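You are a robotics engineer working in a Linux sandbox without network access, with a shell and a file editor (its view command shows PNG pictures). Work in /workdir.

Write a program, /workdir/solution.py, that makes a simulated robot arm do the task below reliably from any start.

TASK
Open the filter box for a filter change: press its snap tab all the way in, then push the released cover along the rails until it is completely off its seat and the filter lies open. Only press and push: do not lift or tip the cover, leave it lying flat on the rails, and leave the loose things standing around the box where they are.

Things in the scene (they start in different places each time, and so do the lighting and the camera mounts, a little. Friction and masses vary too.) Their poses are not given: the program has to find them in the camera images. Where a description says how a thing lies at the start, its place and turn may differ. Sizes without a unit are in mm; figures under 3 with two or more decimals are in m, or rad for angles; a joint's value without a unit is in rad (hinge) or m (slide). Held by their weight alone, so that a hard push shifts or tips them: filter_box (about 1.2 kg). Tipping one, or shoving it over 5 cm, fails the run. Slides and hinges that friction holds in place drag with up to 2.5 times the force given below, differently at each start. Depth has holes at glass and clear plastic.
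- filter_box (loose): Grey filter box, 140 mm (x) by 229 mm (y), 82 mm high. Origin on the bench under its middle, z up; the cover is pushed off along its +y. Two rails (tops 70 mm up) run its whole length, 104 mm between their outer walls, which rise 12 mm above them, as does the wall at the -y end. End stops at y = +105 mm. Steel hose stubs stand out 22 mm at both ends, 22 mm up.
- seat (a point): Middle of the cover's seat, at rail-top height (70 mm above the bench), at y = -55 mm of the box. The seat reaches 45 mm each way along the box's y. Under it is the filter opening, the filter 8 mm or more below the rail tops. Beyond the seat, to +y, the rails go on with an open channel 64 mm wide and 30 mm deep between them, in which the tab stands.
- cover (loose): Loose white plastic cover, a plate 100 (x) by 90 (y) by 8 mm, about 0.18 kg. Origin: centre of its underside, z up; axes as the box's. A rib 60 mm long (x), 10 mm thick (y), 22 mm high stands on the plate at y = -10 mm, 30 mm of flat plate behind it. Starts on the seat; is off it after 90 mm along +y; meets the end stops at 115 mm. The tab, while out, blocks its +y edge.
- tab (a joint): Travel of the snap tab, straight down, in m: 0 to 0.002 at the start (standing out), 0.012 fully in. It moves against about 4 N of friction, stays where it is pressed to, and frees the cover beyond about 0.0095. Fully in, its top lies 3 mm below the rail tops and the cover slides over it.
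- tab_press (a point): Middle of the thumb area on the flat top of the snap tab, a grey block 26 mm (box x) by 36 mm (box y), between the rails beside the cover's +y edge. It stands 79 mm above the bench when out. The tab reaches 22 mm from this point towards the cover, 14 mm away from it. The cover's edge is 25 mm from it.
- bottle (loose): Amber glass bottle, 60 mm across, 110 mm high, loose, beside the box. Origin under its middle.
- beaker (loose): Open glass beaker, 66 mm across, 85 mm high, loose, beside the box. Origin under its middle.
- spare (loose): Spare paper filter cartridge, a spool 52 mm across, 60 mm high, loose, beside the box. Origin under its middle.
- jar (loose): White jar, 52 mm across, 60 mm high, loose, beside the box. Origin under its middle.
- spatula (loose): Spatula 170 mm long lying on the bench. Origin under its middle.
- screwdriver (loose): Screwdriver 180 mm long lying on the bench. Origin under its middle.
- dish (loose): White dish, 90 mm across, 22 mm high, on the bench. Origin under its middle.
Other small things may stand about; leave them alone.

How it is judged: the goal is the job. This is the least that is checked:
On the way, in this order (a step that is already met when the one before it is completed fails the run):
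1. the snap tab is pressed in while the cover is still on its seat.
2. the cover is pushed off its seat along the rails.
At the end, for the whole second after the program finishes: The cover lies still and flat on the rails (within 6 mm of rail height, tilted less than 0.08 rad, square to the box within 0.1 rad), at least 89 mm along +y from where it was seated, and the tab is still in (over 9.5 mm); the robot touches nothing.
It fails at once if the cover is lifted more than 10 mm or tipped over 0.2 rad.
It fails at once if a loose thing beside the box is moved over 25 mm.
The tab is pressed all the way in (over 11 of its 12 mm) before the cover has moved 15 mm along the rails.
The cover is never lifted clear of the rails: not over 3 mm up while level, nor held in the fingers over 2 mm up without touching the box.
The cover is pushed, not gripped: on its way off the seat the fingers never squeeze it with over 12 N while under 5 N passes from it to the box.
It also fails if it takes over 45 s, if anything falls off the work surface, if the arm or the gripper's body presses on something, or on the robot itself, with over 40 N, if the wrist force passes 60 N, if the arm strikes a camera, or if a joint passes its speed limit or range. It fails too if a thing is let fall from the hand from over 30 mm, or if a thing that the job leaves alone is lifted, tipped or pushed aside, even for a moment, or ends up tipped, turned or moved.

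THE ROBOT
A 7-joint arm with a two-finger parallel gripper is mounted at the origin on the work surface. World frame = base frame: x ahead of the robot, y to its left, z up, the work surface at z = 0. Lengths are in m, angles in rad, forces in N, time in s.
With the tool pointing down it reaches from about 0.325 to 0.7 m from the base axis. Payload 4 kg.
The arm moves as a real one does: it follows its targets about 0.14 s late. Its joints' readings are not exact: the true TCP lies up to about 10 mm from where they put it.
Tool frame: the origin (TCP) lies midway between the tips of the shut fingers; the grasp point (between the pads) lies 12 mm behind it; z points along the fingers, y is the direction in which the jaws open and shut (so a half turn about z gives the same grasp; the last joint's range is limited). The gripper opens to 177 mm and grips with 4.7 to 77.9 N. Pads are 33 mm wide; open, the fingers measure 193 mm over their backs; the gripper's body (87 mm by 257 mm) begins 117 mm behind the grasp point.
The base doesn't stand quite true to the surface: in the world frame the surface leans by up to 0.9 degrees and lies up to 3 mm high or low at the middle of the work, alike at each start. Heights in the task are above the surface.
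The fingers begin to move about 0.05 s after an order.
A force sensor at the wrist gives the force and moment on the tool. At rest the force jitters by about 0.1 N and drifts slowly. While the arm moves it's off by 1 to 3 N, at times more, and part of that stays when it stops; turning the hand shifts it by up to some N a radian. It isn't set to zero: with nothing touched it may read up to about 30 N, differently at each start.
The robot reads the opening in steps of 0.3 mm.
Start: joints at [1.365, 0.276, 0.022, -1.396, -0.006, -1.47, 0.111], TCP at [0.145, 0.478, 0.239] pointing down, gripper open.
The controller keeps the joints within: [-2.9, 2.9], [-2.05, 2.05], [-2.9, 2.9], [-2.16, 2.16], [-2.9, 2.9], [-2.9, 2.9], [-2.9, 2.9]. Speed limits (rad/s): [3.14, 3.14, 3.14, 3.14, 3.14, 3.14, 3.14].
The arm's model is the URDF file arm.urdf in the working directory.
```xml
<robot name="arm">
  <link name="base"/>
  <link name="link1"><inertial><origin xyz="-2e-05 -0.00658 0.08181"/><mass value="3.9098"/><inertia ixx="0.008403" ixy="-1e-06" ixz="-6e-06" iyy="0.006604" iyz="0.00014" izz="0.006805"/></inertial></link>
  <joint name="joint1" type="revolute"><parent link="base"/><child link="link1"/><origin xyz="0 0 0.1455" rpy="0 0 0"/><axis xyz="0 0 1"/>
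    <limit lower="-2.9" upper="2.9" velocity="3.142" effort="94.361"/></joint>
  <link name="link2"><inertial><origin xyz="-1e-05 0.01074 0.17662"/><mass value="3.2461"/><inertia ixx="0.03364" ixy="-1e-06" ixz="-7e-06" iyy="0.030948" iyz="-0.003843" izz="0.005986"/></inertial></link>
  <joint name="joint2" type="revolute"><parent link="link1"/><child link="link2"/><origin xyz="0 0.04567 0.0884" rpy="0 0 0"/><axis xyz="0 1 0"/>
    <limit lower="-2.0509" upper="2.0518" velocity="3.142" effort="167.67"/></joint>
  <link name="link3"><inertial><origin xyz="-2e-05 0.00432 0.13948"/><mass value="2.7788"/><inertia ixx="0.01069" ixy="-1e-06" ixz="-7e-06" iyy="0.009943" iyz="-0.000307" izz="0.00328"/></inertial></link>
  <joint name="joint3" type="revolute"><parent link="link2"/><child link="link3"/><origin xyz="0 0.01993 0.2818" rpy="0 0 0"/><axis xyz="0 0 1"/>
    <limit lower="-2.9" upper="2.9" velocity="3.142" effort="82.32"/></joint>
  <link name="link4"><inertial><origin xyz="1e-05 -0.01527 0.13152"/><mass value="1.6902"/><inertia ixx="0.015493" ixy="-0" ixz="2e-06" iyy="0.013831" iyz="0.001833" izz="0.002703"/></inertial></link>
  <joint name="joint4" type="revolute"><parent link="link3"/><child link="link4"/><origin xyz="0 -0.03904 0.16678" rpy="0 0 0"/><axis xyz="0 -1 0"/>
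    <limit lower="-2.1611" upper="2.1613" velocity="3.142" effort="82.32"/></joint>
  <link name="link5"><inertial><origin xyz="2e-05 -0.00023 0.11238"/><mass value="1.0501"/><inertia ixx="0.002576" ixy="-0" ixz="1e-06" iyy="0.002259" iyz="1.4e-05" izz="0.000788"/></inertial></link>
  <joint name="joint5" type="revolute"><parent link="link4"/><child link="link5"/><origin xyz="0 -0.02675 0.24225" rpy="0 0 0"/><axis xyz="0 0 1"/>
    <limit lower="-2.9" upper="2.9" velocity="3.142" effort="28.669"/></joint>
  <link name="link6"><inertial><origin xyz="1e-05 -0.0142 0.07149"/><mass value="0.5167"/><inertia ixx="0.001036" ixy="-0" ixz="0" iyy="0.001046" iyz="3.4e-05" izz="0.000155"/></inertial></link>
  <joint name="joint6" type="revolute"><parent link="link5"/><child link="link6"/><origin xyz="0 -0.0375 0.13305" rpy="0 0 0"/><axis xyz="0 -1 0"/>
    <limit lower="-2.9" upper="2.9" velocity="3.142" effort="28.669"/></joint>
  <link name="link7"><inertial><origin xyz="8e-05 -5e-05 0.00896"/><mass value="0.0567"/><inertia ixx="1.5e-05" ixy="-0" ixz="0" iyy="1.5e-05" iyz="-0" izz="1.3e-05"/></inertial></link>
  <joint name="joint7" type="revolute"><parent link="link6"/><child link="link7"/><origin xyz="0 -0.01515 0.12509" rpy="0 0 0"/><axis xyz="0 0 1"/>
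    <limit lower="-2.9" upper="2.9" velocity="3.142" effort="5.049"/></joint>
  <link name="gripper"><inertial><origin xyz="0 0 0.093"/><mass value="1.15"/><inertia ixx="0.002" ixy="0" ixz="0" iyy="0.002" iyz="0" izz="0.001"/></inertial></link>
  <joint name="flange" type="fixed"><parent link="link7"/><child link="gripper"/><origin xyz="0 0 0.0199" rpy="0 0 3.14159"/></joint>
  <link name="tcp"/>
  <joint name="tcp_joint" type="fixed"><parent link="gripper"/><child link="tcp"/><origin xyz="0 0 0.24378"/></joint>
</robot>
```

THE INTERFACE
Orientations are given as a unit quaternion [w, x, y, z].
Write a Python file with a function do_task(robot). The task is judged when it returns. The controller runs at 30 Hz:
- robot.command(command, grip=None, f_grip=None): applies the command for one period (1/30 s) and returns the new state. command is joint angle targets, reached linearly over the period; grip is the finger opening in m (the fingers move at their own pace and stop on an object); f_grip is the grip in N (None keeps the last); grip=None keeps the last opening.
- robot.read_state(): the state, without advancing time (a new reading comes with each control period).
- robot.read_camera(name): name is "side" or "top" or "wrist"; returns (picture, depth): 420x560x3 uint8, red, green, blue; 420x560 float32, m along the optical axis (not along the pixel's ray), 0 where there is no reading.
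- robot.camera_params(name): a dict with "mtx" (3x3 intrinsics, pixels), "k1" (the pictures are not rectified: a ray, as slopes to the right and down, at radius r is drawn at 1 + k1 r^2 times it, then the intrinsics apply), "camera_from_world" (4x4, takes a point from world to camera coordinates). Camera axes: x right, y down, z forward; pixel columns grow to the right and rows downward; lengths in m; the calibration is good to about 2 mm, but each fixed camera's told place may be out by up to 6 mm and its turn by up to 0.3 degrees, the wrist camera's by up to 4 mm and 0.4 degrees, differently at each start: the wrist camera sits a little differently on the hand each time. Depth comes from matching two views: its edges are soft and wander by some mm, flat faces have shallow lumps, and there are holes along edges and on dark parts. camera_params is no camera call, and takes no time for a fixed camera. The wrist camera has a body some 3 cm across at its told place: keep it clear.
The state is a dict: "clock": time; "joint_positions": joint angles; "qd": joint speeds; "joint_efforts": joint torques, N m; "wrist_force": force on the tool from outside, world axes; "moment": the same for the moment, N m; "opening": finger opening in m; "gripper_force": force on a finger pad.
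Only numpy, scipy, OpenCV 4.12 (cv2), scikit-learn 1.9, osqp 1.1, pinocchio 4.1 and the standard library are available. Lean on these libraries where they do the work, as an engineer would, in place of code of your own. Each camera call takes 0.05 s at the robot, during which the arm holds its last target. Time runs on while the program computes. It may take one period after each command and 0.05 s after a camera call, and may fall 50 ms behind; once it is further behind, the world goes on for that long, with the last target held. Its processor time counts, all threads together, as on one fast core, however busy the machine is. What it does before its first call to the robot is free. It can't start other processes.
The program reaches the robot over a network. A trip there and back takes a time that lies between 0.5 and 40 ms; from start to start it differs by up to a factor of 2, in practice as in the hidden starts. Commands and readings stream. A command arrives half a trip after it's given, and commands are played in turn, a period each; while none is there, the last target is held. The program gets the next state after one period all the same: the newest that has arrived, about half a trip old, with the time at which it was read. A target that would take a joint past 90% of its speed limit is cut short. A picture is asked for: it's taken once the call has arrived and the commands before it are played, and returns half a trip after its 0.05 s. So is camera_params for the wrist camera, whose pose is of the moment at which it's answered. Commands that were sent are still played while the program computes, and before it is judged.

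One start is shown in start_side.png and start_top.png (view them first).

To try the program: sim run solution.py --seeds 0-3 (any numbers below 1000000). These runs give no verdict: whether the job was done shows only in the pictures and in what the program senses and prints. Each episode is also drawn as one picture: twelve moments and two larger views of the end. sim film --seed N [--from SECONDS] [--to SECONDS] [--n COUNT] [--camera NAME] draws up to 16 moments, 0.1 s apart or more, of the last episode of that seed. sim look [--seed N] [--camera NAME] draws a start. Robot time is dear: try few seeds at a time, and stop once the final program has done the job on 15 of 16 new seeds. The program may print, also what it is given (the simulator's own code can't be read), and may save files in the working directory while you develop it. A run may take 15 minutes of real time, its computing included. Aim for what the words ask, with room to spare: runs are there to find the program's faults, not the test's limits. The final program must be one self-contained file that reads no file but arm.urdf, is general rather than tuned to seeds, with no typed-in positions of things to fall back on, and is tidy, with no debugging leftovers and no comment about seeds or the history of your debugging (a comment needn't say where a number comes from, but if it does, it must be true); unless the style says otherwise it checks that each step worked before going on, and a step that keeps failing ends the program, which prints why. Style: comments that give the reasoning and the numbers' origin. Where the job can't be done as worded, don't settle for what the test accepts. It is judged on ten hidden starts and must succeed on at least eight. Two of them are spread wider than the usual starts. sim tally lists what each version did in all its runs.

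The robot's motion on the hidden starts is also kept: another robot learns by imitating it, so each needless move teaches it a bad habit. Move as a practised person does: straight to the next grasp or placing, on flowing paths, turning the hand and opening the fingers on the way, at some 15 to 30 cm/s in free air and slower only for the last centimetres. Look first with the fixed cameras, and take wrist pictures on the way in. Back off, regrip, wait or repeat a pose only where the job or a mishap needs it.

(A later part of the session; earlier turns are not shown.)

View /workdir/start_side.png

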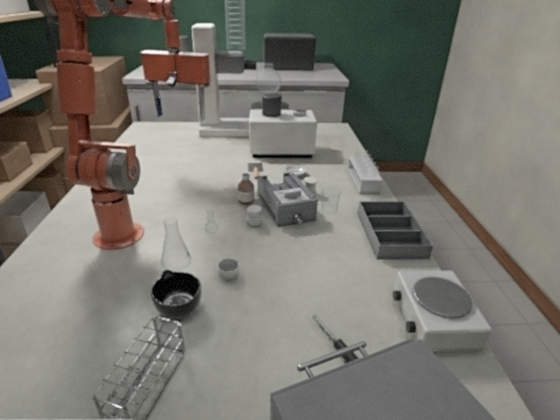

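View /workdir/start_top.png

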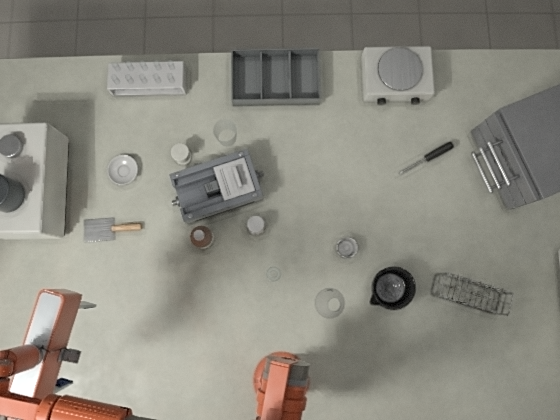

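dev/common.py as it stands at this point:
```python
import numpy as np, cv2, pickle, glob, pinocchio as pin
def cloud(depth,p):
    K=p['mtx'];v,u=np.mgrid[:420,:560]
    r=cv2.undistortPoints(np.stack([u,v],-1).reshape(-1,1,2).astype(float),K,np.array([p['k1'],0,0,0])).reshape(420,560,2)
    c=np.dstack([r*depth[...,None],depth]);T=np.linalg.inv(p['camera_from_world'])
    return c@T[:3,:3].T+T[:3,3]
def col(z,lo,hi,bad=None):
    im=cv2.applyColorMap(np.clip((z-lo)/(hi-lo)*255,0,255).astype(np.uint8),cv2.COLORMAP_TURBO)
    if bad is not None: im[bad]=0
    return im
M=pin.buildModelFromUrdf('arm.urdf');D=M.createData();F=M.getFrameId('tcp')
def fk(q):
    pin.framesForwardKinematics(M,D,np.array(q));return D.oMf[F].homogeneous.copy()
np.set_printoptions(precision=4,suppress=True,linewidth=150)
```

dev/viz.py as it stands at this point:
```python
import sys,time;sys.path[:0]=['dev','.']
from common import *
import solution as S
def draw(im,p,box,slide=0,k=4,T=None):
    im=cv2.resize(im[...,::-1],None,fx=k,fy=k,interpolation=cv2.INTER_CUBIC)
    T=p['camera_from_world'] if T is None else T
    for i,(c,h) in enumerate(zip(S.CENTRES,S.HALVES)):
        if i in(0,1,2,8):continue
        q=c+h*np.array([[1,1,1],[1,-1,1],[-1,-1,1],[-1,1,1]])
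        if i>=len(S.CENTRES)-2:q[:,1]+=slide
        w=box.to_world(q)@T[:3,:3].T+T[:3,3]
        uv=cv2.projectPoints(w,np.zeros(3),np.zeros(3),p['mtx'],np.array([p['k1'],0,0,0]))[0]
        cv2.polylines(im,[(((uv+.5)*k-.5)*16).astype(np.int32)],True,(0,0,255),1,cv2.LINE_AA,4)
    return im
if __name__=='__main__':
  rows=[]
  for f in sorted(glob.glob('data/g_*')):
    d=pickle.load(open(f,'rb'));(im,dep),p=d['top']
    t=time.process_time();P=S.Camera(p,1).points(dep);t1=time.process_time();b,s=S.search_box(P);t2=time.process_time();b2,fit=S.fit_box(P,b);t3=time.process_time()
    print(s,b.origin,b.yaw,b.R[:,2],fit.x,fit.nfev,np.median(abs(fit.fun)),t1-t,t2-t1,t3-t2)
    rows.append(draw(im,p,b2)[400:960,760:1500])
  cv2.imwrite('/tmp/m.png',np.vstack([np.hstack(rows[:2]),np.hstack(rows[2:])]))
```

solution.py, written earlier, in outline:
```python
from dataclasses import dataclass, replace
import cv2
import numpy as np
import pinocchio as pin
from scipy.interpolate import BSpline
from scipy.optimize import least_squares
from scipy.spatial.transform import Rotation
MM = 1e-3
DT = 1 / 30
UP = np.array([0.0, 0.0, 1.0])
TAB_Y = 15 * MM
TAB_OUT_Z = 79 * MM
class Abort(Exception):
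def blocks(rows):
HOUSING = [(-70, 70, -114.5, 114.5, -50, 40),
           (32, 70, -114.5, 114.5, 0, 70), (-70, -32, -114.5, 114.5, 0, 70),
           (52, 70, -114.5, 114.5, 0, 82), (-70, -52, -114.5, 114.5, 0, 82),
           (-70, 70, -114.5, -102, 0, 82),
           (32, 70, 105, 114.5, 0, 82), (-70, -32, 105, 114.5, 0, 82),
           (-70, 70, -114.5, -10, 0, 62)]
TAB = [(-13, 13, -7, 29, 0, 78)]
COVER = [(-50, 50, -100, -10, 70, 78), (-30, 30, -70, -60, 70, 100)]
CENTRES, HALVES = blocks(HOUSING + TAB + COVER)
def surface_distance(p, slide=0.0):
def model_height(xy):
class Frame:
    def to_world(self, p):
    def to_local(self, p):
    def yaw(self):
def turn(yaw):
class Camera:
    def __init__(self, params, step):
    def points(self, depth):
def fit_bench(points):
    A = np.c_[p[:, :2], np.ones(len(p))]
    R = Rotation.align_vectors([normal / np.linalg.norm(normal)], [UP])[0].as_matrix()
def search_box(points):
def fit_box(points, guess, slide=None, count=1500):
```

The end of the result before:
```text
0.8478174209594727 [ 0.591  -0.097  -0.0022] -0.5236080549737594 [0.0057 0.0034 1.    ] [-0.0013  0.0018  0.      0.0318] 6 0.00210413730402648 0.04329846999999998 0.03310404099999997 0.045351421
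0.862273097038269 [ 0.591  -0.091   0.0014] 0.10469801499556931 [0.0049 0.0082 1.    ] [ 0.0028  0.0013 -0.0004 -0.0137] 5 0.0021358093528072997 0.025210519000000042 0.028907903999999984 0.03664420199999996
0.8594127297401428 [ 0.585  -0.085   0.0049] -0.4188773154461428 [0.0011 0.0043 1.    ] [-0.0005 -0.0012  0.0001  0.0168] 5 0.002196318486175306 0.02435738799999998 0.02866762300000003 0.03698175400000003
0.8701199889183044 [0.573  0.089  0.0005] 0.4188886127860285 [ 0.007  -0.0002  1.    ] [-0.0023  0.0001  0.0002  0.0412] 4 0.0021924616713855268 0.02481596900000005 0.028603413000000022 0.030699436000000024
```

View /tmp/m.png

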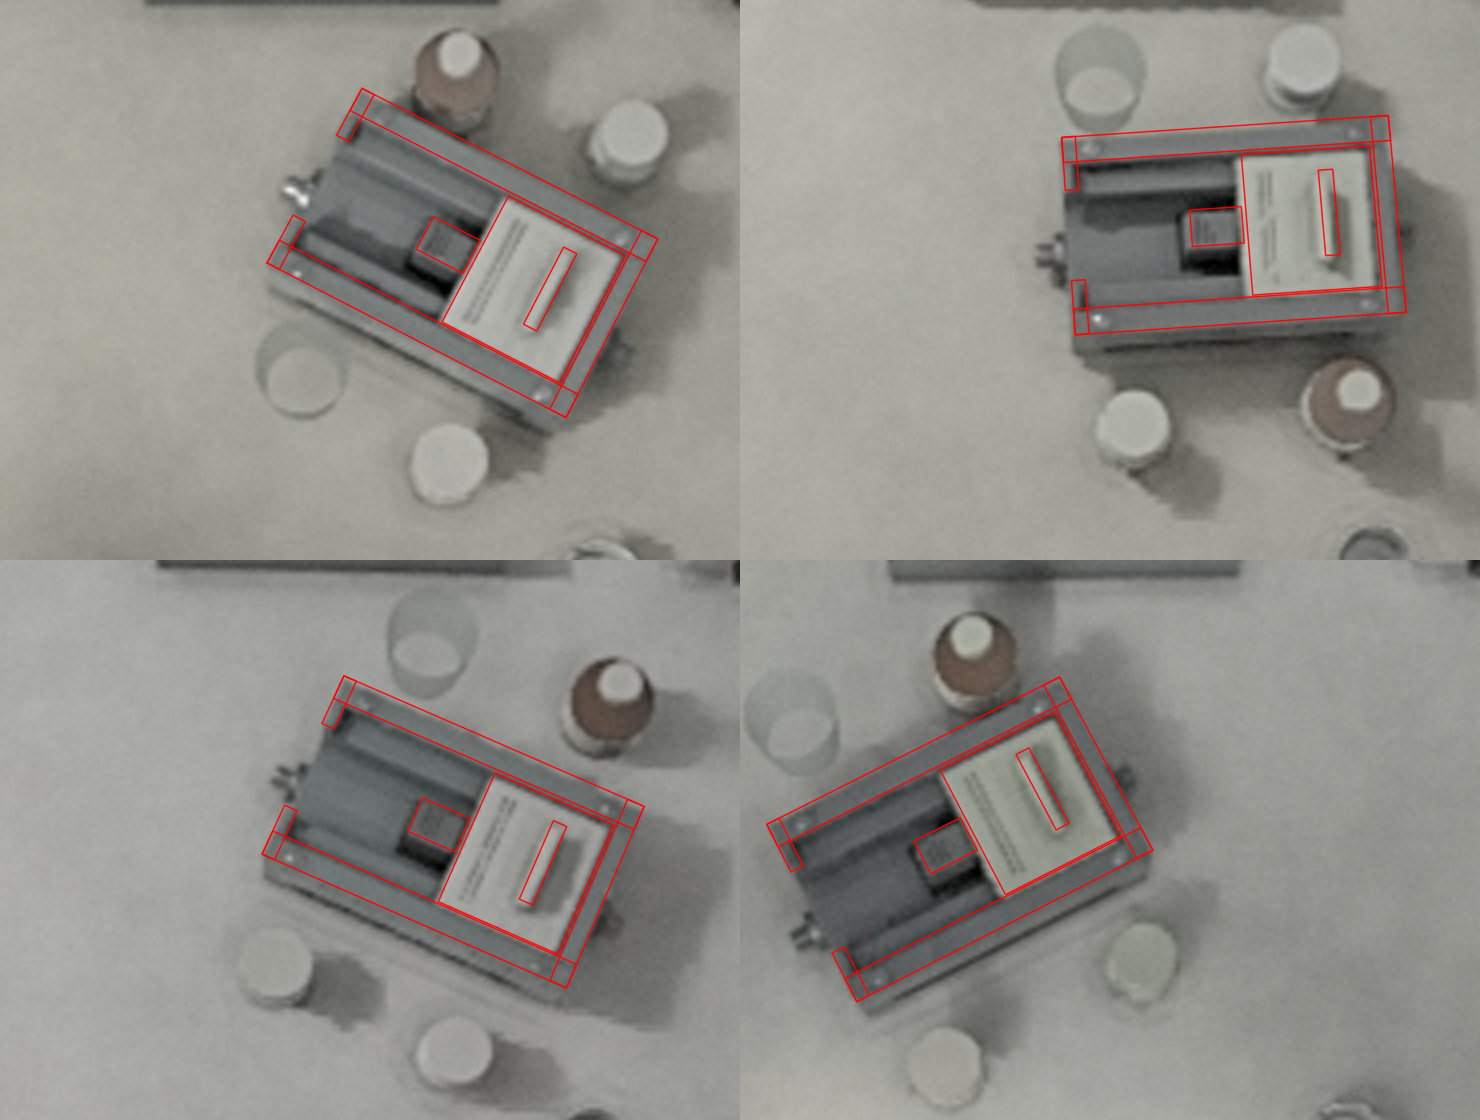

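```bash
cd /workdir; cat >> solution.py <<'E'


def timed_path(corners, speed, v_start=0.0, v_end=0.0, accel=0.6):
    corners = np.asarray(corners, float)
    degree = min(2, len(corners) - 1)
    knots = np.r_[[0] * degree, np.linspace(0, 1, len(corners) - degree + 1), [1] * degree]
    curve = BSpline(knots, corners, degree)(np.linspace(0, 1, 300))
    chords = np.diff(curve, axis=0)
    ds = np.linalg.norm(chords, axis=1)
    s = np.r_[0, np.cumsum(ds)]
    bend = np.linalg.norm(np.diff(chords / ds[:, None], axis=0), axis=1) / ds[1:]
    v2 = np.r_[v_start ** 2, np.minimum(speed ** 2, accel / (bend + 1e-9)), v_end ** 2]
    ramp = 2 * accel * s
    v2 = np.minimum(np.minimum.accumulate(v2 - ramp) + ramp,
                    np.minimum.accumulate((v2 + ramp)[::-1])[::-1] - ramp)
    v = np.sqrt(np.maximum(v2, 0))
    t = np.r_[0, np.cumsum(2 * ds / (v[1:] + v[:-1]))]
    ticks = np.linspace(0, t[-1], max(round(t[-1] / DT), 1) + 1)[1:]
    return np.column_stack([np.interp(ticks, t, c) for c in curve.T]), np.interp(ticks, t, s) / s[-1]


class Arm:
    def __init__(self, robot, model):
        self.robot, self.model, self.data = robot, model, model.createData()
        self.frame = model.getFrameId("tcp")
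        self.state = robot.read_state()
        self.q = np.array(self.state["joint_positions"])
        pose = self.fk(self.q)
        self.target, self.R = pose[:3, 3], pose[:3, :3]

    def fk(self, q):
        pin.framesForwardKinematics(self.model, self.data, np.asarray(q))
        return self.data.oMf[self.frame].homogeneous.copy()

    @property
    def tcp(self):
        return self.fk(self.state["joint_positions"])[:3, 3]

    def step(self, target, R=None, grip=None):
        R = self.R if R is None else R
        q = self.q.copy()
        for _ in range(3):
            pose = self.fk(q)
            error = np.r_[target - pose[:3, 3], pin.log3(R @ pose[:3, :3].T)]
            J = pin.computeFrameJacobian(self.model, self.data, q, self.frame, pin.LOCAL_WORLD_ALIGNED)
            free = [0, 1, 3, 4, 5, 6]
            J = J[:, free]
            q[free] += J.T @ np.linalg.solve(J @ J.T + 1e-5 * np.eye(6), error)
        self.q, self.target, self.R = q, np.array(target), R
        self.state = self.robot.command(q, grip=grip)

    def follow(self, corners, speed, R=None, v_start=0.0, v_end=0.0, grip=None):
        R0 = self.R
        swing = pin.log3((R0 if R is None else R) @ R0.T)
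        for p, f in zip(*timed_path([self.target, *corners], speed, v_start, v_end)):
            self.step(p, pin.exp3(swing * f) @ R0, grip)
E
cat > dev/rec.py <<'E'
import pickle,time,numpy as np
class Rec:
    def __init__(s,r): s.r=r;s.log=[];s.pics=[];s.params={}
    def command(s,q,grip=None,f_grip=None):
        st=s.r.command(q,grip=grip,f_grip=f_grip);s.log.append((np.array(q),st));return st
    def read_state(s): return s.r.read_state()
    def camera_params(s,n):
        p=s.r.camera_params(n);s.params.setdefault(n,p);return p
    def read_camera(s,n):
        a=s.r.read_state();x=s.r.read_camera(n);s.pics.append(dict(name=n,img=x,before=a,after=s.r.read_state(),i=len(s.log)));return x
    def save(s,tag,**k):
        f=f'data/{tag}_{time.time_ns()}.pkl';pickle.dump(dict(log=s.log,pics=s.pics,params=s.params,**k),open(f,'wb'));print(f)
E
cat > dev/probe_body.py <<'E'
def do_task(r):
    model=pin.buildModelFromUrdf('arm.urdf')
    robot=Rec(r);arm=Arm(robot,model)
    P=Camera(robot.camera_params('top'),1).points(robot.read_camera('top')[1])
    box,_=fit_box(P,search_box(P)[0])
    wp=robot.camera_params('wrist');robot.read_camera('wrist')
    cam=Camera(wp,3);cam.pose=np.linalg.inv(arm.fk(arm.q))@cam.pose
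    R=box.R@np.diag([1,-1,-1])
    L=box.to_world([0,TAB_Y,0.15])
    arm.follow([box.to_world([0,TAB_Y+.05,0.15])],.25,R,v_end=.15,grip=0.0) if False else None
    arm.follow([L+UP*.06,L],.27,R,v_end=.1,grip=0.0)
    robot.read_camera('wrist')
    for i in range(6): arm.step(arm.target-UP*.1*DT*(1-i/6))
    for i in range(15): arm.step(arm.target)
    dep=robot.read_camera('wrist')[1]
    T=arm.fk(robot.read_state()['joint_positions'])
    p=cam.points(dep);p=p[p[:,2]>0.01];p=p@T[:3,:3].T+T[:3,3]
    b2,fit=fit_box(p,box);print(fit.x)
    arm.follow([b2.to_world([0,TAB_Y,0.089])],.1,v_end=.01)
    for i in range(10): arm.step(arm.target)
    f0=arm.state['wrist_force'][2]
    for i in range(130):
        arm.step(arm.target-UP*.008*DT)
        if arm.state['wrist_force'][2]-f0>17: break
    for i in range(10): arm.step(arm.target)
    arm.follow([b2.to_world([0,TAB_Y,0.12])],.1)
    for i in range(10): arm.step(arm.target)
    robot.read_camera('wrist')
    robot.save('p',box=(box.R,box.origin),b2=(b2.R,b2.origin))
E
cat solution.py dev/rec.py dev/probe_body.py > dev/probe.py; sim run dev/probe.py --seeds 0-1
```

```text
seed 0: ran (11.57 s, 0.16 s of it while the program computed)
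  peaks (forces smoothed over 0.04 s; joint_speed as a share of its limit): {'wrist_N': 22.98, 'joint_speed': 0.21}
  printed:
    [-0.00660292 -0.00932097  0.00538009  0.00544384]
    data/p_1799219747602628920.pkl
seed 1: ran (10.9 s, 0.14 s of it while the program computed)
  peaks (forces smoothed over 0.04 s; joint_speed as a share of its limit): {'wrist_N': 22.16, 'joint_speed': 0.19}
  printed:
    [-0.00751706 -0.01415178  0.00133054 -0.01236668]
    data/p_1799219747083918188.pkl
seed 0 drawn, picture: /workdir/pics/film_6_0.png
seed 1 drawn, picture: /workdir/pics/film_6_1.png
2 run
```

```bash
cd /workdir; cat > /tmp/b.py <<'E'
import sys,time;sys.path[:0]=['dev','.']
from common import *
import solution as S
from viz import draw
rows=[]
for f in sorted(glob.glob('data/p_*')):
    d=pickle.load(open(f,'rb'));p=d['params']['wrist'];b2=S.Frame(*d['b2']);box=S.Frame(*d['box'])
    X=np.linalg.inv(fk(d['pics'][1]['before']['joint_positions']))@np.linalg.inv(p['camera_from_world'])
    cam=S.Camera(p,2);cam.pose=X
    for pic in d['pics'][2:]:
        T=fk(pic['after']['joint_positions']);Tb=fk(pic['before']['joint_positions']);pt=cam.points(pic['img'][1]);P=pt[pt[:,2]>.005]@T[:3,:3].T+T[:3,3]
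        b,fit=S.fit_box(P,box)
        print('t',pic['before']['clock'],pic['after']['clock'],d['log'][pic['i']][1]['clock'] if pic['i']<len(d['log']) else 0,'moved',(T-Tb)[:3,3]*1e3,'fit',fit.x*1e3,np.median(abs(fit.fun)),fit.nfev)
    pic=d['pics'][3];T=fk(pic['after']['joint_positions'])
    im=draw(pic['img'][0],p,b2,k=2,T=np.linalg.inv(T@X));c=S.Camera(p,1);c.pose=X
    P=cloud(pic['img'][1],dict(p,camera_from_world=np.linalg.inv(T@X)))
    rows.append(np.hstack([im[100:740,100:1020],cv2.resize(col(b2.to_local(P)[...,2],.03,.11,pic['img'][1]==0),None,fx=2,fy=2)[100:740,100:1020]]))
    for k in (1,3):
      pt=c.points(d['pics'][k]['img'][1])*1e3
      for z in (-100,-80,-60,-40,-30,-20,-10,-5,0):
        q=pt[(abs(pt[:,2]-z)<2.5)&(abs(pt[:,0])<35)&(pt[:,1]>(-40 if k==3 else 0))&(pt[:,1]<(40 if k==3 else 130))]
        if len(q):print(k,z,len(q),np.percentile(q[:,0],[3,50,97]),np.percentile(q[:,1],[3,50,97]))
    print('press')
    for q,st in d['log'][d['pics'][3]['i']+15:][::3]:
        print(round(st['clock'],3),b2.to_local(fk(q)[:3,3])*1e3,b2.to_local(fk(st['joint_positions'])[:3,3])*1e3,st['wrist_force'])
cv2.imwrite('/tmp/m.png',np.vstack(rows))
E
python /tmp/b.py
```

View /tmp/m.png

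View /workdir/pics/film_6_0.png

```text
t 2.7917 2.8667 2.9 moved [ 4.7451 -4.0669 -6.6896] fit [ -6.5024 -17.6761  -3.0719 -23.2289] 0.0007339562182150233 8
t 3.5667 3.65 3.7417 moved [-0.0353 -0.1505 -0.0834] fit [ -7.4572 -14.5242   1.2722 -12.3051] 0.0007258887670003149 8
t 9.5083 9.5917 0 moved [-0.0007  0.0065  0.1434] fit [ -7.8661 -13.7952   1.2845 -11.9381] 0.000745522512885885 8
1 -100 629 [-7.1366  4.617  14.2138] [87.0782 88.1295 90.2403]
1 -80 611 [-16.3196   0.1081  13.8124] [87.2772 88.1293 92.3074]
1 -60 442 [-15.9033   0.4402  13.4877] [84.7599 85.8925 92.555 ]
1 -40 319 [-16.3831   0.232   13.9117] [84.9409 85.9153 92.8053]
1 -30 253 [-21.3997   0.5503  13.283 ] [85.0796 85.8076 93.5804]
1 -20 233 [-15.1756   0.4672  13.4889] [84.7879 85.7784 91.2471]
1 -10 208 [-16.2406   0.7814  12.9254] [84.8916 85.7033 94.3831]
1 -5 109 [-22.4358   1.4106  12.2551] [ 85.2339  86.0483 100.9171]
1 0 27 [-22.7194   5.4895  11.4509] [86.3938 87.5631 96.1809]
3 -100 341 [-4.814  12.9787 13.6784] [-14.3495  -0.2454   9.3161]
3 -80 284 [-13.9164  12.6947  13.7082] [-12.9843  -0.5159   6.4083]
3 -60 156 [-27.1629  12.8742  13.6806] [-13.0061  -2.5354  10.2362]
3 -40 105 [ 4.1049 12.5379 13.5722] [-11.5168  -3.1224   6.3422]
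3 -30 89 [ 6.5496 12.4608 13.5514] [-12.3087  -2.8572   5.2518]
3 -20 73 [ 6.2425 12.6383 13.4334] [-10.47    -3.5449   6.665 ]
3 -10 58 [-9.1079 12.626  13.3726] [-11.0645  -2.3383  12.8813]
3 -5 35 [ 4.7621 11.7462 13.1509] [-11.6941  -4.8889   5.4526]
3 0 14 [-0.1551  9.8408 12.348 ] [-12.1012  -3.5336   8.6483]
press
4.242 [ 0.9272 16.822  95.1571] [  3.4103  22.2245 109.3597] [  1.868  -12.7804  -5.9229]
4.342 [ 0.0933 15.1834 89.6197] [  1.7637  18.766  100.2532] [  1.9368 -12.8511  -5.8243]
4.442 [ 0. 15. 89.] [ 0.1073 15.3549 93.2269] [  1.7357 -12.9129  -6.0877]
4.542 [ 0. 15. 89.] [-0.5455 13.5521 90.2762] [  1.892  -12.6728  -6.0071]
4.642 [ 0. 15. 89.] [-0.3804 13.5097 89.5041] [  1.8903 -12.8463  -5.7361]
4.742 [ 0.0017 14.9991 88.7333] [-0.3419 13.5097 89.2919] [  1.9743 -12.8085  -5.8126]
4.842 [ 0.0067 14.9966 87.9334] [-0.3268 13.5111 89.0586] [  1.8765 -12.7202  -5.7229]
4.942 [ 0.0117 14.994  87.1334] [-0.37   13.5354 88.4287] [  2.0371 -12.8025  -5.6869]
5.042 [ 0.0167 14.9914 86.3334] [-0.3071 13.8675 87.6421] [  1.6673 -12.6297  -5.5805]
5.142 [ 0.0217 14.9889 85.5334] [-0.2276 14.1788 86.8335] [  1.9555 -12.7768  -5.5545]
5.242 [ 0.0267 14.9863 84.7334] [-0.1633 14.4057 86.0243] [  1.6894 -12.4099  -5.8296]
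5.342 [ 0.0317 14.9837 83.9335] [-0.1203 14.5454 85.2195] [  1.7459 -12.6885  -5.7613]
5.442 [ 0.0366 14.9812 83.1335] [-0.0951 14.6181 84.4185] [  1.8996 -12.7525  -5.6022]
5.542 [ 0.0416 14.9786 82.3335] [-0.0833 14.652  83.6149] [  2.083  -12.61    -5.5579]
5.642 [ 0.0466 14.976  81.5335] [-0.0752 14.6644 82.8151] [  1.8729 -12.6586  -5.9467]
5.742 [ 0.0516 14.9735 80.7335] [-0.0668 14.6729 82.0134] [  1.6198 -12.5728  -5.7607]
5.842 [ 0.0566 14.9709 79.9336] [-0.0606 14.6817 81.2125] [  1.9645 -12.8637  -5.7403]
5.942 [ 0.0616 14.9683 79.1336] [-0.0549 14.6895 80.4105] [  1.5832 -12.6132  -5.7322]
6.042 [ 0.0666 14.9658 78.3336] [-0.0487 14.6975 79.609 ] [  1.7881 -12.8623  -5.6884]
6.142 [ 0.0716 14.9632 77.5336] [-0.0416 14.7036 78.8097] [  1.6823 -12.6095  -5.7903]
6.242 [ 0.0766 14.9606 76.7336] [ 0.0582 14.9373 77.9847] [  1.671  -12.5251  -5.6832]
6.342 [ 0.0816 14.9581 75.9337] [ 0.0673 14.9624 77.4576] [  1.1885 -12.4964  -3.5286]
6.442 [ 0.0866 14.9555 75.1337] [ 0.0645 14.9574 77.3765] [  1.4784 -12.352   -0.2912]
6.542 [ 0.0916 14.9529 74.3337] [ 0.0691 14.9626 76.6313] [  1.4775 -12.4612  -0.367 ]
6.642 [ 0.0966 14.9504 73.5337] [ 0.0728 14.961  75.8393] [  1.5896 -12.6508  -0.2547]
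6.742 [ 0.1016 14.9478 72.7337] [ 0.0756 14.9631 75.0403] [  1.6409 -12.8332  -0.1194]
6.842 [ 0.1066 14.9452 71.9338] [ 0.0776 14.9631 74.2363] [  1.5266 -12.6069  -0.5051]
6.942 [ 0.1116 14.9427 71.1338] [ 0.0827 14.9598 73.4386] [  1.7923 -12.5366  -0.2704]
7.042 [ 0.1166 14.9401 70.3338] [ 0.0867 14.961  72.637 ] [  1.8564 -12.7561  -0.3362]
7.142 [ 0.1216 14.9375 69.5338] [ 0.0908 14.9607 71.835 ] [  1.7122 -12.8939  -0.1996]
7.242 [ 0.1266 14.935  68.7338] [ 0.0927 14.9593 71.0335] [  1.7132 -13.1089  -0.5132]
7.342 [ 0.1316 14.9324 67.9339] [ 0.0964 14.9598 70.2329] [  1.5558 -12.9535  -0.2384]
7.442 [ 0.1366 14.9298 67.1339] [ 0.0994 14.9593 69.4319] [  1.4914 -13.163   -0.0779]
7.542 [ 0.1416 14.9273 66.3339] [ 0.1047 14.9605 68.631 ] [  1.501  -13.2447  -0.2381]
7.642 [ 0.1466 14.9247 65.5339] [ 0.1076 14.9611 67.8295] [  1.6696 -13.3828  -0.2578]
7.742 [ 0.1516 14.9221 64.7339] [ 0.1113 14.9609 67.0292] [  1.8757 -13.4566   0.0935]
7.842 [ 0.1566 14.9196 63.934 ] [ 0.1058 14.9506 66.2895] [  1.6036 -12.9337   2.1965]
7.942 [ 0.1616 14.917  63.134 ] [ 0.1264 14.9315 66.237 ] [  1.072  -12.9622   5.0562]
8.042 [ 0.1666 14.9144 62.334 ] [ 0.159  14.9115 66.1682] [ -0.146  -13.0371   8.8517]
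8.142 [ 0.1699 14.9127 61.8007] [ 0.1866 14.9006 66.1076] [ -1.1516 -12.655   12.7116]
8.242 [ 0.1699 14.9127 61.8007] [ 0.2129 14.9285 66.0726] [ -1.9041 -13.1804  14.9215]
8.342 [ 0.1699 14.9127 61.8007] [ 0.2176 14.9228 66.0597] [ -1.8874 -13.1632  15.8053]
8.442 [ 0.1699 14.9127 61.8007] [ 0.221  14.9226 66.0569] [ -2.3035 -12.9846  16.0798]
8.542 [ 0.1608 14.9174 64.9276] [ 0.2217 14.9232 66.0553] [ -2.2512 -13.0293  16.0545]
8.642 [ 0.1346 14.9308 73.8853] [ 0.1639 14.9372 66.0721] [ -0.7019 -12.9944  13.6203]
8.742 [ 0.1048 14.9462 84.0943] [-0.6075 15.0295 66.6884] [  2.4187 -12.8963  -6.8306]
8.842 [ 0.075  14.9615 94.3033] [-3.7007 15.545  73.8715] [  1.6745 -13.2828  -6.0639]
8.942 [  0.0452  14.9768 104.5124] [-1.6253 14.954  85.4304] [  1.187  -12.6043  -6.344 ]
9.042 [  0.0162  14.9917 114.4409] [ 0.1885 14.7339 97.0256] [  1.9558 -12.8528  -6.1403]
9.142 [  0.001   14.9995 119.6475] [  0.2752  14.8013 107.7831] [  1.75   -12.3883  -5.2528]
9.242 [ -0.  15. 120.] [  0.4565  14.7974 115.5298] [  1.9999 -12.4851  -5.1324]
9.342 [  0.  15. 120.] [  0.2181  14.9131 118.5803] [  1.5831 -12.7793  -5.6448]
9.442 [ -0.  15. 120.] [ -0.0319  15.0118 119.3629] [  1.6175 -12.6866  -5.8259]
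t 3.375 3.45 3.4833 moved [ 4.536  -5.1047 -6.1662] fit [ -3.6913 -10.3916   1.9137  -9.7215] 0.0005587813214438181 8
t 4.15 4.2333 4.3333 moved [-0.0751 -0.0073 -0.1015] fit [-6.5784 -8.9115  5.3372  3.834 ] 0.0005347118986554628 10
t 10.1667 10.25 0 moved [-0.0039  0.0111  0.142 ] fit [-6.7895 -8.8475  5.4698  2.9374] 0.0005272524479932247 10
1 -100 505 [-9.8309 -0.7203 11.4934] [90.0328 91.9463 92.8918]
1 -80 647 [-17.7266   0.3386  13.2528] [91.0172 92.023  96.4058]
1 -60 465 [-16.0228  -0.8855  12.6914] [88.4387 89.7107 96.7952]
1 -40 302 [-17.0403   0.396   13.066 ] [ 88.6123  89.7402 100.8252]
1 -30 267 [-16.2395   0.0232  13.0703] [ 88.7319  89.5305 102.0161]
1 -20 261 [-18.5105  -0.7413  12.8517] [88.423 89.593 95.998]
1 -10 222 [-19.2716   0.062   12.6812] [88.2482 89.2105 99.9717]
1 -5 99 [-22.8437   0.9791  12.5043] [ 88.402   89.5874 106.8785]
1 0 37 [-33.3055  -1.1271  11.1832] [ 89.8999  91.0374 113.775 ]
3 -100 368 [-6.6121 12.5742 13.3304] [-9.7537  3.6509 12.4422]
3 -80 326 [-16.5395  11.3208  13.1302] [-9.2352  3.4006 15.0266]
3 -60 159 [ 1.8683 12.0638 12.8193] [-9.1975  1.2258 10.9508]
3 -40 117 [ 0.0268 11.8719 13.2498] [-8.3913  0.394  14.2713]
3 -30 99 [ 0.8277 12.0537 12.9406] [-7.1984  1.0733 13.4035]
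3 -20 79 [ 5.2299 11.9209 12.7434] [-7.6138  0.514  11.1371]
3 -10 53 [-4.4113 11.9745 12.9879] [-6.5294  2.1508 14.8828]
3 -5 26 [-9.9584 11.1688 12.2268] [-8.003  -3.4393 17.6801]
3 0 13 [ 5.2648  9.2516 10.8721] [-7.7156  1.4316  8.4568]
press
4.833 [ 0.3026 15.4177 90.9635] [  2.355   18.5764 104.7341] [  7.2178  12.978  -22.9785]
4.933 [-0. 15. 89.] [ 0.9018 16.531  96.066 ] [  7.4049  13.5115 -23.0748]
5.033 [-0. 15. 89.] [ 0.102  15.4251 91.157 ] [  7.1522  12.8851 -23.2541]
5.133 [-0. 15. 89.] [ 0.0771 15.1857 89.678 ] [  6.8698  12.8666 -22.9598]
5.233 [-0. 15. 89.] [ 0.1354 15.0835 89.2946] [  7.166   12.8485 -22.5324]
5.333 [ 0.0027 15.0045 88.2   ] [ 0.1394 15.06   89.1496] [  7.098   12.9397 -22.5597]
5.433 [ 0.0055 15.0091 87.4   ] [ 0.1299 15.0638 88.7007] [  7.1341  13.0566 -22.7558]
5.533 [ 0.0082 15.0136 86.6001] [ 0.0575 15.0449 87.9203] [  7.228   12.8758 -22.7588]
5.633 [ 0.0109 15.0182 85.8001] [ 0.029  15.0485 87.1141] [  6.9541  13.1017 -22.6496]
5.733 [ 0.0136 15.0227 85.0001] [ 0.0143 15.058  86.3077] [  7.4022  12.8735 -22.2899]
5.833 [ 0.0164 15.0273 84.2001] [ 0.0066 15.0723 85.505 ] [  7.2184  13.0262 -22.8286]
5.933 [ 0.0191 15.0318 83.4001] [ 0.0486 14.8944 84.7242] [  7.369   13.1737 -22.6817]
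6.033 [ 0.0218 15.0364 82.6001] [ 0.0484 14.91   83.9236] [  7.2597  13.0812 -22.6835]
6.133 [ 0.0246 15.0409 81.8002] [ 0.0453 14.9266 83.124 ] [  7.0125  13.036  -22.7716]
6.233 [ 0.0273 15.0455 81.0002] [ 0.0415 14.9457 82.325 ] [  7.0505  12.9248 -22.6301]
6.333 [ 0.03   15.05   80.2002] [ 0.0352 14.9613 81.5215] [  7.1446  12.9811 -22.6374]
6.433 [ 0.0327 15.0546 79.4002] [ 0.0339 14.9768 80.7221] [  7.0433  13.0086 -22.6646]
6.533 [ 0.0355 15.0591 78.6002] [ 0.0309 14.9961 79.9201] [  7.0208  12.8545 -22.5333]
6.633 [ 0.0382 15.0637 77.8002] [ 0.0273 15.0138 79.1176] [  7.0407  13.1712 -22.5903]
6.733 [ 0.0409 15.0682 77.0003] [ 0.0964 14.8894 78.3334] [  7.2355  13.0616 -22.5445]
6.833 [ 0.0437 15.0727 76.2003] [ 0.1289 14.7971 77.5308] [  6.9528  13.1427 -22.5895]
6.933 [ 0.0464 15.0773 75.4003] [ 0.1299 14.8035 76.7304] [  7.1304  13.2008 -22.4558]
7.033 [ 0.0491 15.0818 74.6003] [ 0.1463 14.8033 76.2538] [  6.9693  12.9543 -20.4756]
7.133 [ 0.0518 15.0864 73.8003] [ 0.1609 14.7855 76.1852] [  6.7422  13.6    -16.6127]
7.233 [ 0.0546 15.0909 73.0004] [ 0.1686 14.7975 76.1397] [  6.7155  13.6512 -13.7195]
7.333 [ 0.0573 15.0955 72.2004] [ 0.1706 14.804  75.5589] [  6.5842  13.3827 -13.9327]
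7.433 [ 0.06   15.1    71.4004] [ 0.1736 14.8114 74.7897] [  6.6201  13.3188 -13.7644]
7.533 [ 0.0627 15.1046 70.6004] [ 0.1748 14.8118 73.9946] [  6.7438  13.3494 -13.8089]
7.633 [ 0.0655 15.1091 69.8004] [ 0.1761 14.8163 73.1918] [  6.6881  13.2666 -13.7605]
7.733 [ 0.0682 15.1137 69.0004] [ 0.1802 14.8156 72.388 ] [  6.7     13.5101 -13.721 ]
7.833 [ 0.0709 15.1182 68.2005] [ 0.1873 14.8121 71.5878] [  6.622   13.5296 -13.6361]
7.933 [ 0.0737 15.1228 67.4005] [ 0.1894 14.815  70.7846] [  6.8075  13.6569 -13.7251]
8.033 [ 0.0764 15.1273 66.6005] [ 0.1905 14.8206 69.9829] [  6.5383  13.106  -13.8066]
8.133 [ 0.0791 15.1319 65.8005] [ 0.1923 14.8259 69.1802] [  6.6997  13.1836 -13.9349]
8.233 [ 0.0818 15.1364 65.0005] [ 0.2019 14.8157 68.3788] [  6.6464  13.3637 -13.4936]
8.333 [ 0.0846 15.1409 64.2005] [ 0.2034 14.8239 67.5769] [  6.6261  12.9352 -13.5745]
8.433 [ 0.0873 15.1455 63.4006] [ 0.205  14.8258 66.774 ] [  6.3511  13.0876 -13.6323]
8.533 [ 0.09   15.15   62.6006] [ 0.213  14.8296 65.9835] [  6.4545  13.6617 -11.6499]
8.633 [ 0.0928 15.1546 61.8006] [ 0.2523 14.8444 65.9304] [ 5.3379 13.6247 -8.7246]
8.733 [ 0.0955 15.1591 61.0006] [ 0.2777 14.862  65.8759] [ 4.4573 13.8847 -4.906 ]
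8.833 [ 0.0955 15.1591 61.0006] [ 0.2986 14.8809 65.8307] [ 3.3542 13.9467 -1.9425]
8.933 [ 0.0955 15.1591 61.0006] [ 0.3093 14.8901 65.8112] [ 2.8394 14.0554 -0.7191]
9.033 [ 0.0955 15.1591 61.0006] [ 0.3131 14.891  65.8066] [ 2.9378 14.0738 -0.13  ]
9.133 [ 0.0934 15.1556 62.3012] [ 0.3143 14.891  65.804 ] [ 2.7953 14.1251 -0.1146]
9.233 [ 0.0823 15.1372 69.1181] [ 0.3141 14.8944 65.8045] [ 2.7727 14.0665 -0.1398]
9.333 [ 0.0664 15.1106 78.9859] [ 0.1882 14.839  65.9532] [  7.2895  13.0207 -13.9283]
9.433 [ 0.0504 15.084  88.8554] [-2.0342 13.4336 68.2999] [  6.853   13.2931 -23.6233]
9.533 [ 0.0344 15.0574 98.7249] [-2.3251 12.6176 78.2621] [  7.2883  12.7408 -23.2292]
9.633 [  0.0185  15.0308 108.5944] [-0.2224 14.0549 89.7404] [  7.8448  12.7281 -22.5059]
9.733 [  0.0047  15.0079 117.0772] [  0.4587  14.3396 100.8278] [  7.1418  12.9539 -22.8112]
9.833 [ -0.  15. 120.] [  0.5916  14.4404 110.7271] [  7.1838  13.1123 -22.1058]
9.933 [ -0.  15. 120.] [  0.6409  14.4925 116.9112] [  6.8103  13.1853 -22.4071]
10.033 [ -0.  15. 120.] [  0.3297  14.4289 118.9672] [  7.133   13.2812 -22.9298]
10.133 [ -0.  15. 120.] [  0.1358  14.3868 119.4852] [  7.3066  13.0457 -22.875 ]
```

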